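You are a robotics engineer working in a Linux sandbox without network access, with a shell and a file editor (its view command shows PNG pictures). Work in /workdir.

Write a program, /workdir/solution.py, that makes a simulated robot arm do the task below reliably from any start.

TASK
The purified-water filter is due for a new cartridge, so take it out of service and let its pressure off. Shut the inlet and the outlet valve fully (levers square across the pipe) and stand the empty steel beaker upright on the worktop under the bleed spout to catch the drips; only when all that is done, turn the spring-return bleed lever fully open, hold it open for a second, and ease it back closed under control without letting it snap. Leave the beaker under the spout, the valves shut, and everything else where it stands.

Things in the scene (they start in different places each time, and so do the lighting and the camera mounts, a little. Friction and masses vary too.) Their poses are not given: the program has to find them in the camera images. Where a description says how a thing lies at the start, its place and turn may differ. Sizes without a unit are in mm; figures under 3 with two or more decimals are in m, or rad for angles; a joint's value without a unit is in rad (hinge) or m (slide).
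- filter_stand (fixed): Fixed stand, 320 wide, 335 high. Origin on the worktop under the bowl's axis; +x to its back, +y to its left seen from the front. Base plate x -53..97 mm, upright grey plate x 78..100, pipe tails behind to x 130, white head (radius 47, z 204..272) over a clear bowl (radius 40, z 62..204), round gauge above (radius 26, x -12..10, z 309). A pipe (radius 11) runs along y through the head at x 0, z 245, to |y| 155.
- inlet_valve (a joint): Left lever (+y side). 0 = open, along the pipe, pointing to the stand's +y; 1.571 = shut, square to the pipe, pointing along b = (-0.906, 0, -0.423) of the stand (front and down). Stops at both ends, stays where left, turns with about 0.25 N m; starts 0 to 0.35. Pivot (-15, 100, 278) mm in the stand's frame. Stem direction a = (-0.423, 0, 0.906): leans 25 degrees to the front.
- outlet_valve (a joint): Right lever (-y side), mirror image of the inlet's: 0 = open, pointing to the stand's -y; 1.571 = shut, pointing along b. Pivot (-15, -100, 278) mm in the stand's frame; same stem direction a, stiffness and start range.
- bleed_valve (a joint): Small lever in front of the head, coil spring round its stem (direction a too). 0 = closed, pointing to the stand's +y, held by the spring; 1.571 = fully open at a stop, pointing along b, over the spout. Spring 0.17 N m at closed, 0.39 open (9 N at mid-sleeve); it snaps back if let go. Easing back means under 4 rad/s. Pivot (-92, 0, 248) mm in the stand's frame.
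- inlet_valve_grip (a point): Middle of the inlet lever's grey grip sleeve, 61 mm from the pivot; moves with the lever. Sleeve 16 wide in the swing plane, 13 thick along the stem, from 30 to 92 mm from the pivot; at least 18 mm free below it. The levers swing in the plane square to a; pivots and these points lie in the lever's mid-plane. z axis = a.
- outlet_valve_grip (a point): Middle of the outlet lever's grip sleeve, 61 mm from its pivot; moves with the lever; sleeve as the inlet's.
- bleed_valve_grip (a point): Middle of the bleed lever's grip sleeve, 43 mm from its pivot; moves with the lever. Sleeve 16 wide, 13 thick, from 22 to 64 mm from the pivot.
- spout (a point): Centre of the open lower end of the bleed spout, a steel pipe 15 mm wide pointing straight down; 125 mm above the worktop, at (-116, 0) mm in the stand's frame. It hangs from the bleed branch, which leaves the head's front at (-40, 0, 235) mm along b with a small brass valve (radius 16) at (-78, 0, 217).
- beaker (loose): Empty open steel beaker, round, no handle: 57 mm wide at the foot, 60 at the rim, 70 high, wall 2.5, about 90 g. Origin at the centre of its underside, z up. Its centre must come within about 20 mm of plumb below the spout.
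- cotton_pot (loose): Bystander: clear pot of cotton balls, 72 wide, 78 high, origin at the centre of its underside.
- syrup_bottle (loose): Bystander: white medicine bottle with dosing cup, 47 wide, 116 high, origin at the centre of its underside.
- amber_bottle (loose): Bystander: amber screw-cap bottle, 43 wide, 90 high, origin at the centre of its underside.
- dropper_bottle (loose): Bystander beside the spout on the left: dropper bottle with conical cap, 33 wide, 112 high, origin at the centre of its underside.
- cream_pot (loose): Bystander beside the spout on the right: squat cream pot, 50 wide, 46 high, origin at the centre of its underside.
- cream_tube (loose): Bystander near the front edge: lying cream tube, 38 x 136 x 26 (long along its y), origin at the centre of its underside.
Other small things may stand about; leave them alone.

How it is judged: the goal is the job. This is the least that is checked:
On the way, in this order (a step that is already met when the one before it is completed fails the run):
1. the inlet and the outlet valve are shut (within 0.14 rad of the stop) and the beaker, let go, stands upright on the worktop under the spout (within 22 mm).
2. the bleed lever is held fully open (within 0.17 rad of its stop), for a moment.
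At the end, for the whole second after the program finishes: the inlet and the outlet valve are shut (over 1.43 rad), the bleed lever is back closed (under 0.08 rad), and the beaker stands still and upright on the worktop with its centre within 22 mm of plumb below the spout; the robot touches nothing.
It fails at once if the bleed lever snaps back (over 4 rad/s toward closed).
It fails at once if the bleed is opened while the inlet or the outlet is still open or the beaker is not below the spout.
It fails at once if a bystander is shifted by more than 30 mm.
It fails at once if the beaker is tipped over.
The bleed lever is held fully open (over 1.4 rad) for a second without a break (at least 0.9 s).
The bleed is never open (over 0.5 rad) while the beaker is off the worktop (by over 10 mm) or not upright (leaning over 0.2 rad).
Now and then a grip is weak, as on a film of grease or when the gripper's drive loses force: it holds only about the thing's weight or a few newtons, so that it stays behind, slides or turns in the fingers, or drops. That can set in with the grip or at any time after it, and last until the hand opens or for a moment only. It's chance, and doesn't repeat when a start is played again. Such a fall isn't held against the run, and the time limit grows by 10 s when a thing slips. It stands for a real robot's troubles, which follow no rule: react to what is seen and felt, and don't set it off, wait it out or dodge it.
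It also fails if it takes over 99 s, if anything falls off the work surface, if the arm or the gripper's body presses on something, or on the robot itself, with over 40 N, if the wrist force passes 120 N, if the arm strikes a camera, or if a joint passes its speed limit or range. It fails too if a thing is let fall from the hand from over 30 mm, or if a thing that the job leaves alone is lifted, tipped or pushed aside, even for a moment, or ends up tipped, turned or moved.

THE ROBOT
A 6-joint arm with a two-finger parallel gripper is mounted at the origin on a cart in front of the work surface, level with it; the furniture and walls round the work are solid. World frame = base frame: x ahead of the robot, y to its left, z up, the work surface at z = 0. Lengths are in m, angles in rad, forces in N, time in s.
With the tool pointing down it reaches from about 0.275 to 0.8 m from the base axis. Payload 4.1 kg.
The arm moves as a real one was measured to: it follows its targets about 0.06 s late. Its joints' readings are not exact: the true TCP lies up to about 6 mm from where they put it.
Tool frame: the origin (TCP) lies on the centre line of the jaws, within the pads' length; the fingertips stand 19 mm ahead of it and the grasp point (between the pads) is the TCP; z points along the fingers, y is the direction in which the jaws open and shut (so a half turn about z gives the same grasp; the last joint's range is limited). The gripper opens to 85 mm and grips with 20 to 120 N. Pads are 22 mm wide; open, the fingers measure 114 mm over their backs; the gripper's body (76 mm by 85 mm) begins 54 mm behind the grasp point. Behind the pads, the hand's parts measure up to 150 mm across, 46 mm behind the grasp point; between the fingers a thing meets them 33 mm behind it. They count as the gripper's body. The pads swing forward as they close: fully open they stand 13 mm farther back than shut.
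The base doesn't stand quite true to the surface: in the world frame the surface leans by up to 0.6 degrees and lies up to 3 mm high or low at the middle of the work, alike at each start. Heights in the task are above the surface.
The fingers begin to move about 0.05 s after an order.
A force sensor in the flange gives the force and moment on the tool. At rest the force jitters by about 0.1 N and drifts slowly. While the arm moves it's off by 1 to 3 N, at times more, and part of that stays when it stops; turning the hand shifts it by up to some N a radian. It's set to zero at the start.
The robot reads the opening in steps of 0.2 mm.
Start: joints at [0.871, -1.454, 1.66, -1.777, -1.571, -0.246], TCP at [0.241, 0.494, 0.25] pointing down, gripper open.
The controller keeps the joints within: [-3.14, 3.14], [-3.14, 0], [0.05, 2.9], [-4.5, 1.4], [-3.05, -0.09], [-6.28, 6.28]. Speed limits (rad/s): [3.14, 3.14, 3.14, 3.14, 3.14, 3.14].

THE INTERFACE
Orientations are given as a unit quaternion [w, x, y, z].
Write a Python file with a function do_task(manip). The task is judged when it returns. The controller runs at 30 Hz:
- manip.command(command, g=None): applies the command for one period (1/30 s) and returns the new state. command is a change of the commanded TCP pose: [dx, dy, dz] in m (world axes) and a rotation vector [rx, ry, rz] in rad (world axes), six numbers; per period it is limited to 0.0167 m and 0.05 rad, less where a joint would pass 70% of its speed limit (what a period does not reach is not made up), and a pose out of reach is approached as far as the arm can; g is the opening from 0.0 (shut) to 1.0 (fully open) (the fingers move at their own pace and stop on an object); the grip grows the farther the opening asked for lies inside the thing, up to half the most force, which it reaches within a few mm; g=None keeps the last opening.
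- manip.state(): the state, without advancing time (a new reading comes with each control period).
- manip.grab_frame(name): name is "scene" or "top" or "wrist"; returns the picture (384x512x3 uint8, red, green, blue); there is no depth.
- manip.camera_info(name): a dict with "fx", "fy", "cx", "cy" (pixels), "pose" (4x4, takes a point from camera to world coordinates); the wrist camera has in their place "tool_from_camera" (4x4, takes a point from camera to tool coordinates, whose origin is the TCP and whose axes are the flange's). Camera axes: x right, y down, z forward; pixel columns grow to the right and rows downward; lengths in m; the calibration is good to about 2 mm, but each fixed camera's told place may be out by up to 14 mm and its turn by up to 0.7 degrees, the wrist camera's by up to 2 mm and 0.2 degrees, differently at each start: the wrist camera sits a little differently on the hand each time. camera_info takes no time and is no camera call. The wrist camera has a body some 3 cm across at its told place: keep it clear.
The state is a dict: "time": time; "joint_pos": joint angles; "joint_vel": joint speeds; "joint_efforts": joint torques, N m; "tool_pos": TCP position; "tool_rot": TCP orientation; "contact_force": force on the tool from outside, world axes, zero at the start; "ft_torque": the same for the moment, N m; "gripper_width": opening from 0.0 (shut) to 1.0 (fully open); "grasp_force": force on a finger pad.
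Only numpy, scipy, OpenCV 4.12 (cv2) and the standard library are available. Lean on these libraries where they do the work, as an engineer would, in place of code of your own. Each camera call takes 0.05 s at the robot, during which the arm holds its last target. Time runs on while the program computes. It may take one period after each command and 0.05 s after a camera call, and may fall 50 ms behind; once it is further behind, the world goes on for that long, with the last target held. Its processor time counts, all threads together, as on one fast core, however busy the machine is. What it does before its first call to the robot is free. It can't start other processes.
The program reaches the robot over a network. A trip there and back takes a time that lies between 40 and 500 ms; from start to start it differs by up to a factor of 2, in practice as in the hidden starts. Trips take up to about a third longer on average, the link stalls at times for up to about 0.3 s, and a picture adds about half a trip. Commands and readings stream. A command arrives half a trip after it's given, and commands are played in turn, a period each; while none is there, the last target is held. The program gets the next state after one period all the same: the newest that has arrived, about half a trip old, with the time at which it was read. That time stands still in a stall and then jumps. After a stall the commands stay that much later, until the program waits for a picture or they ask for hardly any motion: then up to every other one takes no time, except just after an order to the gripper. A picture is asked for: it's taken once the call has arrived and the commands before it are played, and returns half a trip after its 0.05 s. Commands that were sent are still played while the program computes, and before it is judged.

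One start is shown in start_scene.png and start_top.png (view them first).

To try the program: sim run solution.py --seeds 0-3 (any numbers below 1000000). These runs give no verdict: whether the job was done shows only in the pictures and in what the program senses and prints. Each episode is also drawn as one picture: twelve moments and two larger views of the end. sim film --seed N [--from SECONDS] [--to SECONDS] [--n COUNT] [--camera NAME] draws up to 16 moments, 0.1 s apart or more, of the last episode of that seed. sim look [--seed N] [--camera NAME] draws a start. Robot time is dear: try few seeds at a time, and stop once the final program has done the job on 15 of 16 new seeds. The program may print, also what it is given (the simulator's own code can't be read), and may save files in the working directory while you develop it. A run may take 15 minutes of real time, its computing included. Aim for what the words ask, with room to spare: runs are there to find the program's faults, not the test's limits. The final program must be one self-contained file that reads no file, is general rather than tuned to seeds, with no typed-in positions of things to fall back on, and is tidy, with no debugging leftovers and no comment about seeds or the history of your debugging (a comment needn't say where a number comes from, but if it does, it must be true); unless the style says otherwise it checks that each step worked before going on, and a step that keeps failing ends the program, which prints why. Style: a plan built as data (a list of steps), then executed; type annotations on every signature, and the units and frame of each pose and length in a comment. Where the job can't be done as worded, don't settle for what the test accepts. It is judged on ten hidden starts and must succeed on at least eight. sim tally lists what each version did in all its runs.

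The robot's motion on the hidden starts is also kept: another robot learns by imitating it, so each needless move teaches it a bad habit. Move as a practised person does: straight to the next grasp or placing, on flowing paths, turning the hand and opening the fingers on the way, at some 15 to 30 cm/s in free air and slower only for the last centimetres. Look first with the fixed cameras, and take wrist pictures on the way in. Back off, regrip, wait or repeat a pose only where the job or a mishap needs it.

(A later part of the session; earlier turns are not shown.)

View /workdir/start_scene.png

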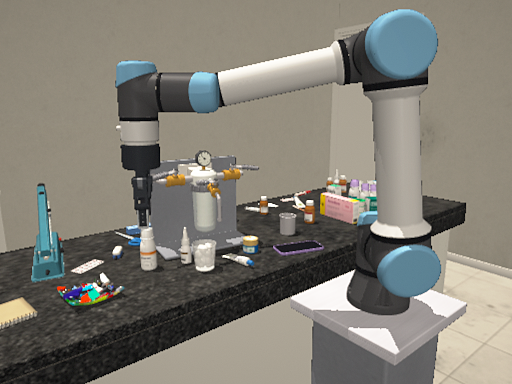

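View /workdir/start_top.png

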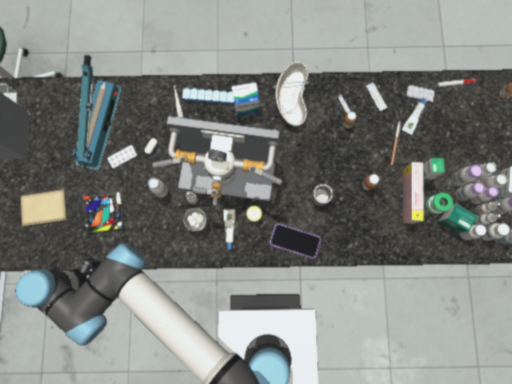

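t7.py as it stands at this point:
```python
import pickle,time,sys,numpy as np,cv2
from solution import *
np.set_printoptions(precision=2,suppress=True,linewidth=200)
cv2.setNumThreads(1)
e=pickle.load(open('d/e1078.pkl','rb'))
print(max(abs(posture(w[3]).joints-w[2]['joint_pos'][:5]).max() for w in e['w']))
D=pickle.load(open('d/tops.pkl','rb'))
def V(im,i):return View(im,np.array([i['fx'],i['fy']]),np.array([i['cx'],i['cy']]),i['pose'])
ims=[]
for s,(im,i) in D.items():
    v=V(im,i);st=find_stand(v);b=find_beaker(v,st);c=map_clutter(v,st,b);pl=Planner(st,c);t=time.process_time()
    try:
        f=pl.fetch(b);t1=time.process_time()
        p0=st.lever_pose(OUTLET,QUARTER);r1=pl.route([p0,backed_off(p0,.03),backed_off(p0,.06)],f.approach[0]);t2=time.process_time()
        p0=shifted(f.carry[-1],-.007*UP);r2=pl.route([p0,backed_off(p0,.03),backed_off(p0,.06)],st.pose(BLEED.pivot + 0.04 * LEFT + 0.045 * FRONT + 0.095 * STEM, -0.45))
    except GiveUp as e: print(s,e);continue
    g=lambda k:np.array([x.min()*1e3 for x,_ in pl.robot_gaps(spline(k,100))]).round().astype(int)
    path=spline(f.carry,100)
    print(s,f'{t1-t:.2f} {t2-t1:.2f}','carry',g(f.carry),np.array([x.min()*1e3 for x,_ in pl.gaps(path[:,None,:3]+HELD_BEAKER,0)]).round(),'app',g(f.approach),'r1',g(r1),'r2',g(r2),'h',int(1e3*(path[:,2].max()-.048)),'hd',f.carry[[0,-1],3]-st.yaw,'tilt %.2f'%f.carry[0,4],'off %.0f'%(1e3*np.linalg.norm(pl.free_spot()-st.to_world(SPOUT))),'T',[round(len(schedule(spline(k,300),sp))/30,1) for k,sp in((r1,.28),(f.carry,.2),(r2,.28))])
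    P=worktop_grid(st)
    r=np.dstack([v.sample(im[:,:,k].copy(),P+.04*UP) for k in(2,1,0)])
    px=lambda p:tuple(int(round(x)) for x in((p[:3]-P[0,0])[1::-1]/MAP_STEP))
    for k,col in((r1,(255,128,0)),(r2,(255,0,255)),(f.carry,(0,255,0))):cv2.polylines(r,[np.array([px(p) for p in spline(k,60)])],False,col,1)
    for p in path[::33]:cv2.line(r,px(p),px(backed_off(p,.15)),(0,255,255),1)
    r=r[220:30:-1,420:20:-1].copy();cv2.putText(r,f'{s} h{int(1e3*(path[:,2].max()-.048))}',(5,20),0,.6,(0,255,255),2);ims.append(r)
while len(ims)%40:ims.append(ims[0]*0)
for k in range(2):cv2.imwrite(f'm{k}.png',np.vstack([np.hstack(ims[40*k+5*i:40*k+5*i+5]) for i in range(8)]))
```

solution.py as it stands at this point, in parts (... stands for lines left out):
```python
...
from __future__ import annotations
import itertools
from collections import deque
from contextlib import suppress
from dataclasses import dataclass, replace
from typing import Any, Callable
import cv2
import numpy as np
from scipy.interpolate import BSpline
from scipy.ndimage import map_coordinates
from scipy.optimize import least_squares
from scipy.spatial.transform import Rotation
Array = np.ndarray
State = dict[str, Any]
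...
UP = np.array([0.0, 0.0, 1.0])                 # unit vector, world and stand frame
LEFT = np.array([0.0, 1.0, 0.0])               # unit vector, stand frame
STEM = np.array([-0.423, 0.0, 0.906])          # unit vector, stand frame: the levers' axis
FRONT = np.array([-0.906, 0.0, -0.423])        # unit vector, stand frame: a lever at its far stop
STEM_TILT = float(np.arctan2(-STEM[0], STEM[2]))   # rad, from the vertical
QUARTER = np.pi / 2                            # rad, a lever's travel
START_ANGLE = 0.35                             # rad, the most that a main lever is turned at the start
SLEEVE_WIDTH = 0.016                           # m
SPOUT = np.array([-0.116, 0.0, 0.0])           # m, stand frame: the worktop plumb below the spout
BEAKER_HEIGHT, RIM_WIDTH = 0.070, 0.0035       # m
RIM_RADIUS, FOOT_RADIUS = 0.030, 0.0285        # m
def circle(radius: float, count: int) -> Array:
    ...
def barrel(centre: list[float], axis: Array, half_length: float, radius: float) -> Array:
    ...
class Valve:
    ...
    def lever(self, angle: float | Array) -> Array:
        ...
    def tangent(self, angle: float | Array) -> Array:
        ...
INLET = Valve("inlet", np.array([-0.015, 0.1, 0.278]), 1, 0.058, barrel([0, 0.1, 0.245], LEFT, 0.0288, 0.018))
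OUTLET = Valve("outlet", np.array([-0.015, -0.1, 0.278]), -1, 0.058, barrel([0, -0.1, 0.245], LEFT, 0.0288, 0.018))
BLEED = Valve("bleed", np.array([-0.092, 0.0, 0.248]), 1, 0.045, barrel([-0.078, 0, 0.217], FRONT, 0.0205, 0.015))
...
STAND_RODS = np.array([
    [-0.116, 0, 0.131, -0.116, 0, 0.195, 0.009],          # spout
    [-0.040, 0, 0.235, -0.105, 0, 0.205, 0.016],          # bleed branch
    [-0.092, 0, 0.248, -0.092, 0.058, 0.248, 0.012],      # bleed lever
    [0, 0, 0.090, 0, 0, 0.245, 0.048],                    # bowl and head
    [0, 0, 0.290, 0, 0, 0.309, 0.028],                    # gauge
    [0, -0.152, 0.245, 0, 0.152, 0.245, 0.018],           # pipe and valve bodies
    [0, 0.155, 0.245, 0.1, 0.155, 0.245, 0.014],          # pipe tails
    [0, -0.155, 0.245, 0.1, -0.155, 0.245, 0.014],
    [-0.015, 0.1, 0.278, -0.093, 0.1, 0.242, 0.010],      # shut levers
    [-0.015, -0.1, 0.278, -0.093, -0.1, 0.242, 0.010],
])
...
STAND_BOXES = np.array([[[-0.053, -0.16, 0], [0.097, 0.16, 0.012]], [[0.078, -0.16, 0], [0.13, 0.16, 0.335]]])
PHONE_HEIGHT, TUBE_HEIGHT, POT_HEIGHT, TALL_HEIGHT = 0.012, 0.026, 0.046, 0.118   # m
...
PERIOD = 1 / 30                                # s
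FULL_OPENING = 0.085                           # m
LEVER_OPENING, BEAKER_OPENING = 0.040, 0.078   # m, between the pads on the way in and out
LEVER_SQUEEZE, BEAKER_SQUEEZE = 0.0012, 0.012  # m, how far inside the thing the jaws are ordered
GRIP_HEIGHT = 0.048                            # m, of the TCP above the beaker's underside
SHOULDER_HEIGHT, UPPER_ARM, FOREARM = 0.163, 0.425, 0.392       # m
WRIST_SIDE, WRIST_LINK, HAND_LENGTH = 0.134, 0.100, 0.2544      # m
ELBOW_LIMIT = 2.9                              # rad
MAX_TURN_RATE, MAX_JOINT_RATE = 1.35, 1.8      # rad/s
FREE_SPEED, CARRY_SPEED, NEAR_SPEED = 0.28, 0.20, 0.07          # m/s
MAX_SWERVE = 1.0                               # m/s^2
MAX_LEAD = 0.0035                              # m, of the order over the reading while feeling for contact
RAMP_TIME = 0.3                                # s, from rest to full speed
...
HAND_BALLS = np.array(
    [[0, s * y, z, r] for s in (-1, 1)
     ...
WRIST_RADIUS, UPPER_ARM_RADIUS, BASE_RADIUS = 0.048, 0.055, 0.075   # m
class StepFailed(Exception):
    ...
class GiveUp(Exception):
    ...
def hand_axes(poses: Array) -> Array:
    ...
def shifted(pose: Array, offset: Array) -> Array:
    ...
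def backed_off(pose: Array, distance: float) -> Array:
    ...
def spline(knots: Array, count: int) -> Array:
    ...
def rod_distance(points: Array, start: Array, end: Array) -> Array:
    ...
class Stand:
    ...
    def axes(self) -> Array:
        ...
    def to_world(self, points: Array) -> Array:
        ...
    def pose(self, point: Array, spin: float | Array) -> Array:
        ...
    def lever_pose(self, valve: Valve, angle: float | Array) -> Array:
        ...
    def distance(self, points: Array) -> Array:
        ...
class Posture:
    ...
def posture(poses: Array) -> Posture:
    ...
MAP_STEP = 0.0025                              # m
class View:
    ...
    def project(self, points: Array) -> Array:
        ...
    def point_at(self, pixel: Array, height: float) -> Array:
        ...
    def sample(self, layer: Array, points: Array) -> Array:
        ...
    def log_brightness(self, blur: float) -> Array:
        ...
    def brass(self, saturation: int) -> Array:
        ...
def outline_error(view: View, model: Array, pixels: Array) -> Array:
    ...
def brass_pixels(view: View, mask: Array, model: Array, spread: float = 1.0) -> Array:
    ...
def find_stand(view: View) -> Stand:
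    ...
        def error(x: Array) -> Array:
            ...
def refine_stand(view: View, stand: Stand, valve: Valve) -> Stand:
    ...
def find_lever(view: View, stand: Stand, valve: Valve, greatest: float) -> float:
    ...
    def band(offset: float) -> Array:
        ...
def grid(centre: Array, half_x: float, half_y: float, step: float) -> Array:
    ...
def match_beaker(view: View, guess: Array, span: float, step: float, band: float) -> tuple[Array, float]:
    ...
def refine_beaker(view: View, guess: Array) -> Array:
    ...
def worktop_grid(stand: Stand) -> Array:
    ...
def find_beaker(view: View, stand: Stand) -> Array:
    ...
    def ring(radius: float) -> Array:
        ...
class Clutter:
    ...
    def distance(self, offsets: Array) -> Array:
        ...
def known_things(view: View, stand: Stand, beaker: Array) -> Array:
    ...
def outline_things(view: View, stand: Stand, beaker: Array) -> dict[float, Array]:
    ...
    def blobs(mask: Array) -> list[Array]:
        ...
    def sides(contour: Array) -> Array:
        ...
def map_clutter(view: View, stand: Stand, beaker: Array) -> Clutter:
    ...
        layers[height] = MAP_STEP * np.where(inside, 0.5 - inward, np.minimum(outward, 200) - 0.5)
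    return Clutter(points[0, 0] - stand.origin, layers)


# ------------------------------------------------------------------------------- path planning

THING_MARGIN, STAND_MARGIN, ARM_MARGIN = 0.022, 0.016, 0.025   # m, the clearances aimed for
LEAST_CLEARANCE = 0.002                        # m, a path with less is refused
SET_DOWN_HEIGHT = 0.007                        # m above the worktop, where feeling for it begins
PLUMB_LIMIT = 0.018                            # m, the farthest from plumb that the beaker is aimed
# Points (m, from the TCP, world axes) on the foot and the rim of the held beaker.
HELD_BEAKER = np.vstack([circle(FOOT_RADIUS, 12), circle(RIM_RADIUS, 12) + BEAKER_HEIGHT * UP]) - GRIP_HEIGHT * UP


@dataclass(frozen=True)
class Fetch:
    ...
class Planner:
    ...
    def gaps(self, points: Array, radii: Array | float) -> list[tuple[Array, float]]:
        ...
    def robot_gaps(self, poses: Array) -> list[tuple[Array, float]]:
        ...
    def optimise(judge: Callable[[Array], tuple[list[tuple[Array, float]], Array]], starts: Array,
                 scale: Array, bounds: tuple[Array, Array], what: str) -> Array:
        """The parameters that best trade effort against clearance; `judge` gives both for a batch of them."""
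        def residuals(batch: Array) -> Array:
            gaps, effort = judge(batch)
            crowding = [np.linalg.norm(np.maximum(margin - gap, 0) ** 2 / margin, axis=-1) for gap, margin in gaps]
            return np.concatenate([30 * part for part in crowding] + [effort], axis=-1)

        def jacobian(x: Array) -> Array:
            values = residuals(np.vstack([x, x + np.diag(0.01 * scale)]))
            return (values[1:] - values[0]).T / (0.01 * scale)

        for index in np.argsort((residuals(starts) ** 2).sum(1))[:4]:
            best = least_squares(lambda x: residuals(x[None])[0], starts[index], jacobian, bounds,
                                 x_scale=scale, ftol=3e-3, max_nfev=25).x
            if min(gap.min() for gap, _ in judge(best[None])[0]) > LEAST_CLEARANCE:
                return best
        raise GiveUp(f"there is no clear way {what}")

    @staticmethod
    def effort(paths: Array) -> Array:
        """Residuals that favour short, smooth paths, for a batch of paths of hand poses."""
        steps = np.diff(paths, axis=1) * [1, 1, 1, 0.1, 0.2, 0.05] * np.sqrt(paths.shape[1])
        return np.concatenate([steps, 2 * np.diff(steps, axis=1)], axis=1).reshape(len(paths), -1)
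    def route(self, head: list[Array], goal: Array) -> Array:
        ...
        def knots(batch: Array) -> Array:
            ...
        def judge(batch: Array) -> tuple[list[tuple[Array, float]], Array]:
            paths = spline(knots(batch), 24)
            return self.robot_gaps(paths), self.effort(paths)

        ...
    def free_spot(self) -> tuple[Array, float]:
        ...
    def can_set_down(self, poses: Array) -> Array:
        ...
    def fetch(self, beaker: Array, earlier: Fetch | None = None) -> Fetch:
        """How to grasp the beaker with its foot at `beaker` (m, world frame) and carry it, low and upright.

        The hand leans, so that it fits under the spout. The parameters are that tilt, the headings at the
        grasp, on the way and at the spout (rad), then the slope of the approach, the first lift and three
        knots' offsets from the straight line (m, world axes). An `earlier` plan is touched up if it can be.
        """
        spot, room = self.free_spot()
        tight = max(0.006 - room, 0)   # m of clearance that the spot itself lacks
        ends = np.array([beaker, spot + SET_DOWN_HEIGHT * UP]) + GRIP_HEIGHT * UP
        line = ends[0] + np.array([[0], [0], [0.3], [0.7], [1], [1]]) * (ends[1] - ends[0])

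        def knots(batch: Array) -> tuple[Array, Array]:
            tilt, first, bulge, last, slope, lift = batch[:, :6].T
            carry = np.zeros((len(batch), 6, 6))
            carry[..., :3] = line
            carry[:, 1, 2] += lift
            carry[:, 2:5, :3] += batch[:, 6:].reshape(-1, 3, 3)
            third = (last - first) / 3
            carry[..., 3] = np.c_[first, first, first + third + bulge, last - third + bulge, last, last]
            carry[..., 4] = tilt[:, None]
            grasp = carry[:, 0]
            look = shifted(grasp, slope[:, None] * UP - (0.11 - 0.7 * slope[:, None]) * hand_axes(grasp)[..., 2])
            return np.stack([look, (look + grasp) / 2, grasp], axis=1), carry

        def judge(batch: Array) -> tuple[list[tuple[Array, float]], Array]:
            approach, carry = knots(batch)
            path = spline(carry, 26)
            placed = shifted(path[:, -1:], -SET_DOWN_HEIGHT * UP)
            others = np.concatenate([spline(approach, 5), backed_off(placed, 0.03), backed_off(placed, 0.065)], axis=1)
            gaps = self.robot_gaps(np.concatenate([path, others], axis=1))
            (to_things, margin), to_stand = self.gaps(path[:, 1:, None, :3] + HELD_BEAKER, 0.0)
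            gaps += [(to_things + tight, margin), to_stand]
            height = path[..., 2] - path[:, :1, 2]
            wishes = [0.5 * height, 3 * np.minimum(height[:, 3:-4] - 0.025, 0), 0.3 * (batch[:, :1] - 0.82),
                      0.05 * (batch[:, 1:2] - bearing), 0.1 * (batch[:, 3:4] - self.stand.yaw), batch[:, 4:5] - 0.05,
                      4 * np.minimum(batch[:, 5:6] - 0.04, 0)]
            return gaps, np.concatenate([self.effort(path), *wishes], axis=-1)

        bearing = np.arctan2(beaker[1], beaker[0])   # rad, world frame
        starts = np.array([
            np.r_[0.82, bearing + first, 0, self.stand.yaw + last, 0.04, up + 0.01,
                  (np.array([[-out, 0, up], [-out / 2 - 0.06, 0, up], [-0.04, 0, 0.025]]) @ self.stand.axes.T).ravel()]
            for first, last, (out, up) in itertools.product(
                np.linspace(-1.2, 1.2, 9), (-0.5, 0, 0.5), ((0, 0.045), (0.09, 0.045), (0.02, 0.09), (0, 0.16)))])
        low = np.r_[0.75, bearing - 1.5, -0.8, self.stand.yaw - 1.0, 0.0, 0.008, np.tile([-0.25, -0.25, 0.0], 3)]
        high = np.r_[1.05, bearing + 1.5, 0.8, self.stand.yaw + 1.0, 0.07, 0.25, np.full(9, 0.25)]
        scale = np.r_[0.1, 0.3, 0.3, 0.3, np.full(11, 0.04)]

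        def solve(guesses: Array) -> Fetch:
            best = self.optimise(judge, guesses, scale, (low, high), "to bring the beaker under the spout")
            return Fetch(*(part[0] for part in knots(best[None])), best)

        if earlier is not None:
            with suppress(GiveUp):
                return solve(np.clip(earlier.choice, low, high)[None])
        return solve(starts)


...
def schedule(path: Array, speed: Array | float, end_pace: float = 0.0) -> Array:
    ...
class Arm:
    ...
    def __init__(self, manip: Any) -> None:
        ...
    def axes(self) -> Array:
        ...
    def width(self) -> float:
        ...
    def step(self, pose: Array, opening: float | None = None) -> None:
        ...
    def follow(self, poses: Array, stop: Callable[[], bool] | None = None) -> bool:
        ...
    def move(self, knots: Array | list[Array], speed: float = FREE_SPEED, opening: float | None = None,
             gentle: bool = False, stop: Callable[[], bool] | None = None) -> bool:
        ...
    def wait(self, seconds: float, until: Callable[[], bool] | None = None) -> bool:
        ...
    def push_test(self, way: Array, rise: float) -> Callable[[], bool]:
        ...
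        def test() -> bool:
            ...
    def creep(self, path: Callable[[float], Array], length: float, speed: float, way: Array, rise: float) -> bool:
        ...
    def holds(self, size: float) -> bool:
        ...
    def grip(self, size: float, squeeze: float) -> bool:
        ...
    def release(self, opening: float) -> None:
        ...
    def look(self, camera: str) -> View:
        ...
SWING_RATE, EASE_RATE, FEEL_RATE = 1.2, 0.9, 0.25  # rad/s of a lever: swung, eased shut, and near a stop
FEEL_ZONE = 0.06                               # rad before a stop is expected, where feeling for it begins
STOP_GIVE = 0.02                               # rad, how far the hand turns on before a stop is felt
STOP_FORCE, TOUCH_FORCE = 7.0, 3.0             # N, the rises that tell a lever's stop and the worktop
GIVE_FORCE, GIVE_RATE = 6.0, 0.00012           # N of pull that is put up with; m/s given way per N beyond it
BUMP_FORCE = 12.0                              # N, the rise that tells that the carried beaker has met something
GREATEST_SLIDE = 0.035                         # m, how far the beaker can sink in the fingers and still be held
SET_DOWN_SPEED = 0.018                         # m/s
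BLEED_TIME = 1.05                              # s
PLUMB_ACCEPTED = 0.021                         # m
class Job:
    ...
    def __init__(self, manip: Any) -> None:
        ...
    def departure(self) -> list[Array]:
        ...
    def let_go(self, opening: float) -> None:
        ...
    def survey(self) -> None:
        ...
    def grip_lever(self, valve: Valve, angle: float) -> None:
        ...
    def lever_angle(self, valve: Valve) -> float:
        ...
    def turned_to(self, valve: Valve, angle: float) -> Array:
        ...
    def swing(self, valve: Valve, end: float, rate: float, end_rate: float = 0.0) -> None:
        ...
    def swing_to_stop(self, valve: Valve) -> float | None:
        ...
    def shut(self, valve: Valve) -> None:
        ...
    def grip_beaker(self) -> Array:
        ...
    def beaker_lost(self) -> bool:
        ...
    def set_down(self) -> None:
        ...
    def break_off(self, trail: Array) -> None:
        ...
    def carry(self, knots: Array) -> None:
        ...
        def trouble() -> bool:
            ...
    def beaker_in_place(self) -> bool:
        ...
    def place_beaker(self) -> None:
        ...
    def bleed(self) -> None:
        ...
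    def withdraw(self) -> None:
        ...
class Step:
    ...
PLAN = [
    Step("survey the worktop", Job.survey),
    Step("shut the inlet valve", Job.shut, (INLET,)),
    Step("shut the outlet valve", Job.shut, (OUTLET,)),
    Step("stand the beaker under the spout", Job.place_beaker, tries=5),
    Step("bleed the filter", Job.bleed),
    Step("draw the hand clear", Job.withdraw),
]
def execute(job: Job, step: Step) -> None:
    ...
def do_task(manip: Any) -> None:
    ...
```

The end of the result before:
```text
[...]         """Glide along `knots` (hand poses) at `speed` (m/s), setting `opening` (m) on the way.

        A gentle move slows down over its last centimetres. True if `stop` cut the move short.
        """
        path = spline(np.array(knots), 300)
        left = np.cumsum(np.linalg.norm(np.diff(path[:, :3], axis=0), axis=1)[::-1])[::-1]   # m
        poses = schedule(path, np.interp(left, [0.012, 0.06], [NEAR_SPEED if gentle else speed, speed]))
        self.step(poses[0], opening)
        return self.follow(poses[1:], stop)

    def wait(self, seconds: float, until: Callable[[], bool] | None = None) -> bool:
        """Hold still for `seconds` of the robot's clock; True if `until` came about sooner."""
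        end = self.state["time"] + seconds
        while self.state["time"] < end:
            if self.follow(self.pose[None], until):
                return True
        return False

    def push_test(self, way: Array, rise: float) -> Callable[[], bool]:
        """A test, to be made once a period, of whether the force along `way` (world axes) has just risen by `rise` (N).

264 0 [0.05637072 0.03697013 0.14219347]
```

```bash
cd /workdir; python - <<'E'
s=open('solution.py').read()
def rep(a,b):
    global s
    assert s.count(a)==1,(s.count(a),a)
    s=s.replace(a,b)
rep('''        for index in np.argsort((residuals(starts) ** 2).sum(1))[:4]:
            best = least_squares(lambda x: residuals(x[None])[0], starts[index], jacobian, bounds,
                                 x_scale=scale, ftol=3e-3, max_nfev=25).x
            if min(gap.min() for gap, _ in judge(best[None])[0]) > LEAST_CLEARANCE:
                return best
        raise GiveUp(f"there is no clear way {what}")
''','''        best, widest = starts[0], -np.inf
        for index in np.argsort((residuals(starts) ** 2).sum(1))[:4]:
            found = least_squares(lambda x: residuals(x[None])[0], starts[index], jacobian, bounds,
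                                  x_scale=scale, ftol=3e-3, max_nfev=25).x
            clearance = min(gap.min() for gap, _ in judge(found[None])[0])   # m
            if clearance > widest:
                best, widest = found, clearance
            if widest > GOOD_CLEARANCE:
                break
        if widest < LEAST_CLEARANCE:
            raise GiveUp(f"there is no clear way {what}")
        return best
''')
rep("LEAST_CLEARANCE = 0.002                        # m, a path with less is refused\n","GOOD_CLEARANCE = 0.009                         # m, with less, other paths are tried too\nLEAST_CLEARANCE = 0.003                        # m, a path with less is refused\n")
rep("        tight = max(0.006 - room, 0)   # m of clearance that the spot itself lacks\n","        # m, the clearance that the spot itself lacks is not asked of the path's last samples\n        excused = max(0.012 - room, 0) * np.clip(np.linspace(-4, 1.2, PATH_SAMPLES - 1), 0, 1)[:, None]\n")
rep("to_things + tight","to_things + excused");rep("spline(carry, 26)","spline(carry, PATH_SAMPLES)");rep("spline(knots(batch), 24)","spline(knots(batch), PATH_SAMPLES)")
rep("SET_DOWN_HEIGHT = 0.007 ","PATH_SAMPLES = 26\nSET_DOWN_HEIGHT = 0.007 ")
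open('solution.py','w').write(s)
E
sed -i 's/pl.free_spot()-/pl.free_spot()[0]-/' t7.py; OMP_NUM_THREADS=1 OPENBLAS_NUM_THREADS=1 python t7.py | cut -c1-175
```

```text
0.0016070124652900475
0 0.31 0.07 carry [27 14 87 53] [19. 35.] app [ 39 104 115  85] r1 [ 93  16 142  85] r2 [34 17 67 43] h 24 hd [-0.21 -0.12] tilt 0.85 off 0 T [1.4, 1.6, 1.5]
1 0.29 0.07 carry [24 14 96 88] [20. 35.] app [ 35 128  96 111] r1 [ 90  16 177 109] r2 [36 17 92 73] h 24 hd [0.25 0.14] tilt 0.85 off 0 T [1.8, 1.5, 1.4]
2 0.42 0.09 carry [21 14 94 81] [17. 12.] app [ 21  54  94 150] r1 [ 44  13 194 128] r2 [32 17 93 70] h 134 hd [0.11 0.07] tilt 0.85 off 0 T [1.9, 2.4, 1.4]
3 0.36 0.09 carry [19 14 54 37] [18. 31.] app [ 19  76 166 109] r1 [ 51  14 185 114] r2 [22 17 86 53] h 35 hd [0.72 0.41] tilt 0.85 off 0 T [1.4, 1.7, 1.4]
4 0.45 0.10 carry [ 18  11 117 115] [17. 13.] app [ 18 105 168 239] r1 [ 46  13 253 142] r2 [ 30  14 110 106] h 75 hd [-0.54 -0.05] tilt 0.81 off 0 T [1.8, 1.7, 1.3]
5 0.40 0.16 carry [ 17  12 122  73] [17. 11.] app [ 20  50 137 197] r1 [ 50  12 246 159] r2 [ 24  15 110  65] h 77 hd [0.19 0.33] tilt 0.82 off 0 T [1.4, 2.1, 1.4]
6 0.36 0.11 carry [17 11 22 21] [ 2. 21.] app [ 41 165 104 111] r1 [ 58  12 147  70] r2 [ 21  14 110  65] h 54 hd [0.43 0.42] tilt 0.81 off 1 T [2.6, 3.1, 1.4]
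7 0.41 0.08 carry [14 13 36 43] [ 1. 30.] app [ 19 135  71  52] r1 [47 18 83 51] r2 [11 17 43 41] h 25 hd [0.45 0.15] tilt 0.93 off 18 T [1.9, 1.6, 1.6]
8 0.69 0.08 carry [ 27  13 125  74] [12. 12.] app [ 41 151 155 125] r1 [ 79  21 205 123] r2 [ 21  22 111  66] h 74 hd [0.51 0.64] tilt 0.92 off 0 T [1.5, 1.9, 1.4]
9 0.54 0.09 carry [18 12 92 56] [14. 13.] app [ 20 131 173 207] r1 [ 47  14 261 155] r2 [11 15 70 45] h 72 hd [0.31 0.12] tilt 0.83 off 0 T [1.6, 2.2, 1.4]
10 0.54 0.10 carry [19 13 84 59] [18. 35.] app [19 63 94 84] r1 [ 82  13 140  84] r2 [23 17 94 78] h 26 hd [-0.65 -0.28] tilt 0.84 off 0 T [1.3, 1.7, 1.4]
11 0.49 0.08 carry [23 12 81 50] [ 6. 11.] app [ 93 326 129  77] r1 [ 80  21 146  85] r2 [23 17 73 47] h 140 hd [-0.06  0.09] tilt 0.91 off 5 T [2.1, 3.0, 1.5]
12 0.55 0.09 carry [ 13  12 101  67] [ 7. 12.] app [ 18 285 101 190] r1 [ 42  13 203 115] r2 [13 18 79 49] h 79 hd [0.28 0.94] tilt 1.01 off 10 T [2.1, 3.2, 1.6]
13 2.11 0.12 carry [14  5 89 54] [2. 4.] app [ 14  10 128 174] r1 [ 91  10 233 125] r2 [20  9 98 59] h 88 hd [ 1.11 -0.21] tilt 0.80 off 5 T [2.2, 2.7, 1.4]
14 0.34 0.08 carry [21 14 91 56] [20. 34.] app [ 79 163  99  60] r1 [130  21 110  65] r2 [29 17 79 49] h 24 hd [-0.26 -0.15] tilt 0.85 off 0 T [1.5, 1.4, 1.4]
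15 0.34 0.08 carry [24 14 86 55] [19. 35.] app [ 46 238  95  88] r1 [ 58  19 131  78] r2 [32 17 85 52] h 44 hd [0.24 0.13] tilt 0.85 off 0 T [2.4, 2.3, 1.4]
16 0.55 0.11 carry [ 17  12 113  67] [12. 11.] app [ 20  95 162 228] r1 [ 47  12 249 134] r2 [ 21  19 103  61] h 87 hd [0.62 0.67] tilt 0.88 off 0 T [1.6, 2.3, 1.4]
17 0.60 0.08 carry [24 13 26 23] [18. 29.] app [ 36  98 101  60] r1 [130  14 112  66] r2 [31 16 70 45] h 36 hd [0.35 0.31] tilt 0.84 off 0 T [1.4, 1.7, 1.4]
18 0.40 0.08 carry [19 13 26 23] [17. 34.] app [ 74 274 133  79] r1 [152  21 148  82] r2 [26 16 74 47] h 34 hd [0.23 0.28] tilt 0.84 off 0 T [2.0, 2.5, 1.4]
19 0.41 0.08 carry [20 14 74 55] [18. 23.] app [ 20 233  69  44] r1 [56 21 69 44] r2 [23 17 87 53] h 42 hd [0.53 0.28] tilt 0.86 off 0 T [2.1, 2.0, 1.4]
20 0.35 0.08 carry [ 27  14 111  85] [21. 34.] app [ 65 160 124  88] r1 [ 89  21 147  88] r2 [ 27  17 104  71] h 24 hd [-0.25 -0.14] tilt 0.85 off 0 T [1.5, 1.5, 1.4]
21 0.45 0.11 carry [ 28  12 115  73] [ 6. 11.] app [ 26 105 139 139] r1 [ 52  13 213 133] r2 [23 17 96 58] h 78 hd [0.38 0.48] tilt 0.87 off 1 T [1.5, 2.1, 1.4]
22 0.36 0.10 carry [23 14 39 29] [17. 35.] app [ 39 249  93 119] r1 [ 65  13 162  94] r2 [ 39  17 112  68] h 46 hd [0.17 0.1 ] tilt 0.85 off 0 T [2.7, 3.0, 1.3]
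23 0.44 0.11 carry [27 13 92 56] [16. 11.] app [ 27  87 118  75] r1 [ 73  13 127  76] r2 [19 18 83 55] h 74 hd [0.42 0.39] tilt 0.86 off 0 T [1.5, 2.1, 1.5]
24 0.52 0.08 carry [21 14 87 53] [14. 25.] app [ 21 261  94 117] r1 [ 39  13 159  96] r2 [42 17 94 57] h 145 hd [0.25 0.14] tilt 0.85 off 0 T [2.6, 3.2, 1.4]
25 0.40 0.08 carry [24 13 25 23] [19. 35.] app [ 58 152  52  36] r1 [83 14 52 36] r2 [31 16 68 44] h 48 hd [0.45 0.33] tilt 0.84 off 0 T [2.1, 2.1, 1.4]
26 0.83 0.08 carry [ 16  11 132  98] [15. 11.] app [ 11 162 148 161] r1 [ 49  14 235 151] r2 [ 29  14 125  85] h 91 hd [0.3  0.55] tilt 0.81 off 0 T [1.6, 2.6, 1.4]
27 0.48 0.08 carry [20 14 81 50] [17. 13.] app [ 20  88 147 111] r1 [ 89  15 188 116] r2 [26 17 53 36] h 71 hd [0.15 0.08] tilt 0.85 off 0 T [1.4, 1.7, 1.4]
28 0.49 0.07 carry [27 13 86 53] [17. 25.] app [ 18 173  96 128] r1 [ 49  15 177 104] r2 [26 17 74 47] h 141 hd [1.08 0.47] tilt 0.85 off 0 T [2.5, 3.1, 1.4]
29 0.56 0.17 carry [20 14 67 43] [18. 21.] app [ 21 100  63  41] r1 [77 13 63 41] r2 [36 17 93 56] h 50 hd [0.06 0.08] tilt 0.85 off 0 T [1.7, 1.5, 1.4]
30 0.70 0.10 carry [17 14 50 35] [17. 24.] app [ 20 115  94 155] r1 [ 59  13 191 103] r2 [32 17 53 36] h 98 hd [0.36 0.11] tilt 0.84 off 0 T [2.4, 2.9, 1.5]
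31 0.34 0.08 carry [21 14 34 32] [18. 35.] app [ 29 212  26  23] r1 [110  19  26  23] r2 [ 42  17 103  61] h 48 hd [0.11 0.06] tilt 0.85 off 0 T [2.2, 2.1, 1.4]
32 0.72 0.11 carry [16 12 24 22] [ 9. 13.] app [ 29  91 102 102] r1 [ 86  10 163  87] r2 [30 15 74 47] h 94 hd [0.3  0.22] tilt 0.82 off 0 T [2.2, 2.8, 1.4]
33 0.52 0.12 carry [19 14 37 29] [18. 27.] app [29 50 92 70] r1 [ 61  13 116  69] r2 [38 17 48 34] h 50 hd [0.   0.04] tilt 0.85 off 0 T [1.9, 1.8, 1.5]
34 0.49 0.09 carry [19 14 69 44] [18. 35.] app [ 27  89 101 109] r1 [ 86  13 177 109] r2 [33 17 93 66] h 24 hd [-0.2  -0.14] tilt 0.85 off 0 T [1.4, 2.1, 1.4]
35 1.47 0.19 carry [ 10   9 121  81] [17. 30.] app [ 10  10 122 156] r1 [ 61  13 222 145] r2 [ 18  11 114  75] h 71 hd [-1.36 -0.29] tilt 0.78 off 0 T [1.6, 1.7, 1.4]
36 0.49 0.08 carry [24 14 85 53] [16. 12.] app [40 95 96 83] r1 [ 76  14 136  81] r2 [30 17 73 48] h 49 hd [0.07 0.02] tilt 0.85 off 0 T [1.8, 1.6, 1.5]
37 0.46 0.12 carry [ 16  13 100  97] [19. 35.] app [ 16  13 148 184] r1 [ 69  13 237 152] r2 [18 17 93 88] h 24 hd [-2.07 -0.51] tilt 0.85 off 0 T [2.1, 1.9, 1.4]
38 0.39 0.08 carry [20 14 78 52] [18. 35.] app [53 98 75 47] r1 [86 13 75 47] r2 [35 17 99 60] h 24 hd [0.08 0.04] tilt 0.85 off 0 T [1.8, 1.5, 1.4]
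39 0.41 0.08 carry [20 14 96 77] [18. 35.] app [ 59 183  96  98] r1 [117  21 157  95] r2 [32 17 92 67] h 29 hd [0.3  0.18] tilt 0.85 off 0 T [2.0, 1.8, 1.4]
40 0.50 0.11 carry [17 14 83 61] [16. 22.] app [ 25 209 149 187] r1 [ 50  14 202 110] r2 [34 17 72 48] h 146 hd [-0.53 -0.06] tilt 0.85 off 0 T [2.3, 2.8, 1.5]
41 0.68 0.09 carry [ 17  11 109  84] [18. 25.] app [ 18  63 119 193] r1 [ 41  13 220 159] r2 [ 18  15 102  84] h 80 hd [-1.59 -0.31] tilt 0.81 off 0 T [1.7, 2.8, 1.4]
42 0.31 0.07 carry [25 14 92 65] [20. 35.] app [ 54 152  92  67] r1 [107  16 113  67] r2 [36 17 96 62] h 24 hd [0.17 0.09] tilt 0.85 off 0 T [2.0, 1.8, 1.4]
43 0.58 0.08 carry [20 14 75 48] [19. 35.] app [ 42 135 120  98] r1 [ 72  20 161  98] r2 [36 17 71 45] h 24 hd [-0.26 -0.15] tilt 0.85 off 0 T [1.5, 1.8, 1.5]
44 0.48 0.10 carry [17 13 75 47] [ 7. 14.] app [ 30 105 128 136] r1 [ 76  13 207 123] r2 [10 17 42 31] h 75 hd [0.25 0.36] tilt 0.96 off 18 T [1.5, 2.1, 1.4]
45 0.51 0.19 carry [18 13 87 54] [17. 13.] app [ 18  39  89 117] r1 [ 63  12 185 117] r2 [32 18 68 44] h 72 hd [-0.69  0.07] tilt 0.86 off 0 T [1.4, 2.0, 1.5]
46 0.76 0.09 carry [ 17  12 108  73] [16. 27.] app [ 33 236 137 178] r1 [ 44  15 211 124] r2 [ 27  15 101  71] h 88 hd [-0.37  0.02] tilt 0.82 off 0 T [2.4, 2.6, 1.4]
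47 0.46 0.16 carry [ 18  11 108  64] [16. 10.] app [ 19  79 131 236] r1 [ 61  10 238 148] r2 [ 20  14 105  67] h 143 hd [-0.83 -0.2 ] tilt 0.81 off 0 T [2.2, 2.8, 1.4]
48 0.51 0.08 carry [19 13 97 80] [19. 25.] app [ 22  74  97 106] r1 [ 69  13 171 104] r2 [37 16 96 74] h 43 hd [-0.09 -0.01] tilt 0.84 off 0 T [1.8, 1.5, 1.4]
49 0.39 0.07 carry [18 12 97 59] [15. 33.] app [ 19 284 127 183] r1 [ 48  18 236 151] r2 [ 28  15 102  66] h 76 hd [-0.05  0.04] tilt 0.82 off 0 T [2.1, 3.1, 1.4]
50 0.60 0.09 carry [21 13 95 64] [18. 31.] app [ 36 108  95 114] r1 [ 79  13 177 109] r2 [ 34  16 100  71] h 39 hd [0.12 0.02] tilt 0.84 off 0 T [2.1, 2.1, 1.4]
51 0.62 0.18 carry [ 18  14 119  71] [18. 35.] app [ 18  62 166 118] r1 [ 58  12 197 120] r2 [ 27  18 143 100] h 49 hd [1.34 0.53] tilt 0.86 off 0 T [1.9, 2.1, 1.4]
52 0.52 0.14 carry [24 14 55 39] [18. 35.] app [29 82 95 86] r1 [ 86  13 144  86] r2 [31 17 94 87] h 32 hd [-0.04 -0.02] tilt 0.85 off 0 T [1.5, 2.2, 1.4]
53 0.42 0.11 carry [22 12 24 22] [15. 24.] app [ 22 214 101 139] r1 [ 44  13 174  91] r2 [28 15 75 47] h 140 hd [0.23 0.18] tilt 0.82 off 0 T [2.7, 3.5, 1.3]
54 0.84 0.12 carry [13  9 89 54] [15. 13.] app [ 13 128 131 183] r1 [ 53  12 238 139] r2 [15 12 96 58] h 147 hd [0.25 0.09] tilt 0.79 off 0 T [1.7, 3.1, 1.4]
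55 0.50 0.09 carry [ 17  13 144 106] [ 6. 16.] app [ 49  84 144 227] r1 [ 61  13 237 152] r2 [ 10  18 144  82] h 74 hd [0.54 0.71] tilt 0.97 off 14 T [1.5, 2.0, 1.5]
56 0.49 0.09 carry [19 13 25 22] [ 5. 14.] app [ 64 145  51  35] r1 [77 14 52 36] r2 [24 16 97 58] h 52 hd [0.63 0.3 ] tilt 0.84 off 0 T [2.2, 2.4, 1.4]
57 0.54 0.16 carry [19 12 50 35] [ 4. 11.] app [19 53 97 85] r1 [ 76  13 143  85] r2 [24 15 37 28] h 71 hd [-0.56  0.24] tilt 0.84 off 1 T [1.4, 2.0, 1.4]
58 something that has to stay where it is lies under the spout
59 0.42 0.08 carry [20 14 28 24] [17. 35.] app [ 61 230  28  24] r1 [134  21  37  28] r2 [34 17 93 80] h 33 hd [-0.19 -0.12] tilt 0.85 off 0 T [1.8, 2.3, 1.4]
60 0.70 0.10 carry [ 16  22 110  65] [17. 11.] app [ 16  94 145 230] r1 [ 44  13 237 149] r2 [21 25 92 56] h 78 hd [0.91 0.46] tilt 0.97 off 0 T [1.5, 2.0, 1.4]
61 0.51 0.13 carry [19 12 24 22] [17. 13.] app [49 72 28 24] r1 [68 13 28 24] r2 [ 27  16 118  70] h 51 hd [-0.13 -0.03] tilt 0.83 off 0 T [1.9, 1.8, 1.3]
62 0.77 0.11 carry [ 21  13 111  73] [16. 12.] app [ 21 105 128 189] r1 [ 54  13 234 155] r2 [31 17 98 59] h 74 hd [0.3  0.27] tilt 0.85 off 0 T [1.6, 2.2, 1.4]
63 0.57 0.10 carry [ 18  11 103  71] [18. 23.] app [ 20 292 138 246] r1 [ 78  21 227 118] r2 [34 14 94 58] h 76 hd [0.08 0.26] tilt 0.81 off 0 T [2.6, 2.8, 1.4]
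64 0.59 0.09 carry [20 14 61 40] [18. 25.] app [ 22 251  98 118] r1 [ 43  15 155  91] r2 [33 17 64 42] h 48 hd [0.19 0.07] tilt 0.85 off 0 T [2.5, 2.7, 1.5]
65 0.45 0.08 carry [20 12 24 22] [ 4. 15.] app [ 75 194  71  45] r1 [88 18 70 45] r2 [31 15 47 33] h 52 hd [0.72 0.45] tilt 0.83 off 0 T [2.2, 2.3, 1.4]
66 0.63 0.09 carry [22 13 57 38] [ 6. 23.] app [ 83 192 154  97] r1 [126  21 178 109] r2 [25 17 37 28] h 34 hd [0.03 0.18] tilt 0.92 off 6 T [1.7, 1.9, 1.4]
67 0.86 0.12 carry [ 12  12 119  74] [17. 14.] app [ 12  68 159 229] r1 [ 44  13 238 127] r2 [30 20 97 59] h 81 hd [1.4  0.83] tilt 0.89 off 0 T [1.6, 2.2, 1.5]
68 0.70 0.09 carry [20 14 85 65] [18. 35.] app [ 59 197  80  50] r1 [113  21  80  50] r2 [27 17 92 76] h 24 hd [0.32 0.22] tilt 0.85 off 0 T [1.9, 1.6, 1.4]
69 0.50 0.11 carry [18 10 97 80] [ 7. 13.] app [ 18  13  97 155] r1 [ 50  12 197 130] r2 [ 24  13 128  68] h 76 hd [-0.85  0.71] tilt 0.84 off 9 T [1.5, 2.3, 1.4]
70 0.76 0.28 carry [18 11 42 31] [16.  9.] app [ 19  93 130 205] r1 [ 69  12 236 118] r2 [26 14 58 39] h 141 hd [-0.86 -0.18] tilt 0.81 off 0 T [2.3, 3.0, 1.5]
71 1.31 0.08 carry [ 17  13 132  79] [17. 12.] app [ 20 232 171 208] r1 [ 46  21 249 146] r2 [ 21  16 118  70] h 84 hd [0.75 0.5 ] tilt 0.84 off 0 T [1.8, 2.6, 1.4]
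72 0.56 0.11 carry [21 13 45 32] [18. 29.] app [ 32  79 117 113] r1 [ 58  13 183 113] r2 [30 17 44 32] h 33 hd [-0.13 -0.03] tilt 0.84 off 0 T [1.4, 2.0, 1.5]
73 0.53 0.08 carry [ 17  11 115  90] [16. 15.] app [ 18 104 126 210] r1 [ 54  16 233 166] r2 [ 17  14 108  79] h 82 hd [-2.01 -0.19] tilt 0.81 off 0 T [2.0, 2.9, 1.4]
74 0.73 0.19 carry [17 12 35 27] [17. 28.] app [ 20 274 134 190] r1 [ 39  11 192 101] r2 [29 15 66 43] h 88 hd [-0.49 -0.03] tilt 0.83 off 0 T [2.7, 3.1, 1.4]
75 0.99 0.14 carry [21 14 93 59] [19. 22.] app [ 74 188  93  76] r1 [114  21 124  74] r2 [32 17 89 54] h 47 hd [0.32 0.23] tilt 0.85 off 0 T [2.1, 1.9, 1.4]
76 0.99 0.15 carry [19 14 28 33] [21. 35.] app [ 66 170  26  23] r1 [103  16  28  24] r2 [ 31  17 104  71] h 24 hd [-0.22 -0.02] tilt 0.84 off 0 T [1.9, 1.6, 1.4]
77 0.77 0.15 carry [ 20  13 116  72] [19. 35.] app [ 21 158 135 155] r1 [ 66  19 234 155] r2 [ 29  17 106  63] h 24 hd [-0.11 -0.07] tilt 0.84 off 0 T [1.6, 2.0, 1.4]
78 0.49 0.07 carry [18 14 60 40] [ 6. 35.] app [ 86 261 127  75] r1 [125  21 132  79] r2 [19 17 70 45] h 26 hd [-0.37 -0.23] tilt 0.85 off 0 T [1.8, 2.2, 1.5]
79 0.47 0.11 carry [17 10 24 22] [ 2. 15.] app [ 20 234  90 120] r1 [ 45  12 129  63] r2 [17 14 30 27] h 52 hd [-0.18 -0.63] tilt 0.91 off 9 T [2.6, 2.8, 1.7]
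```

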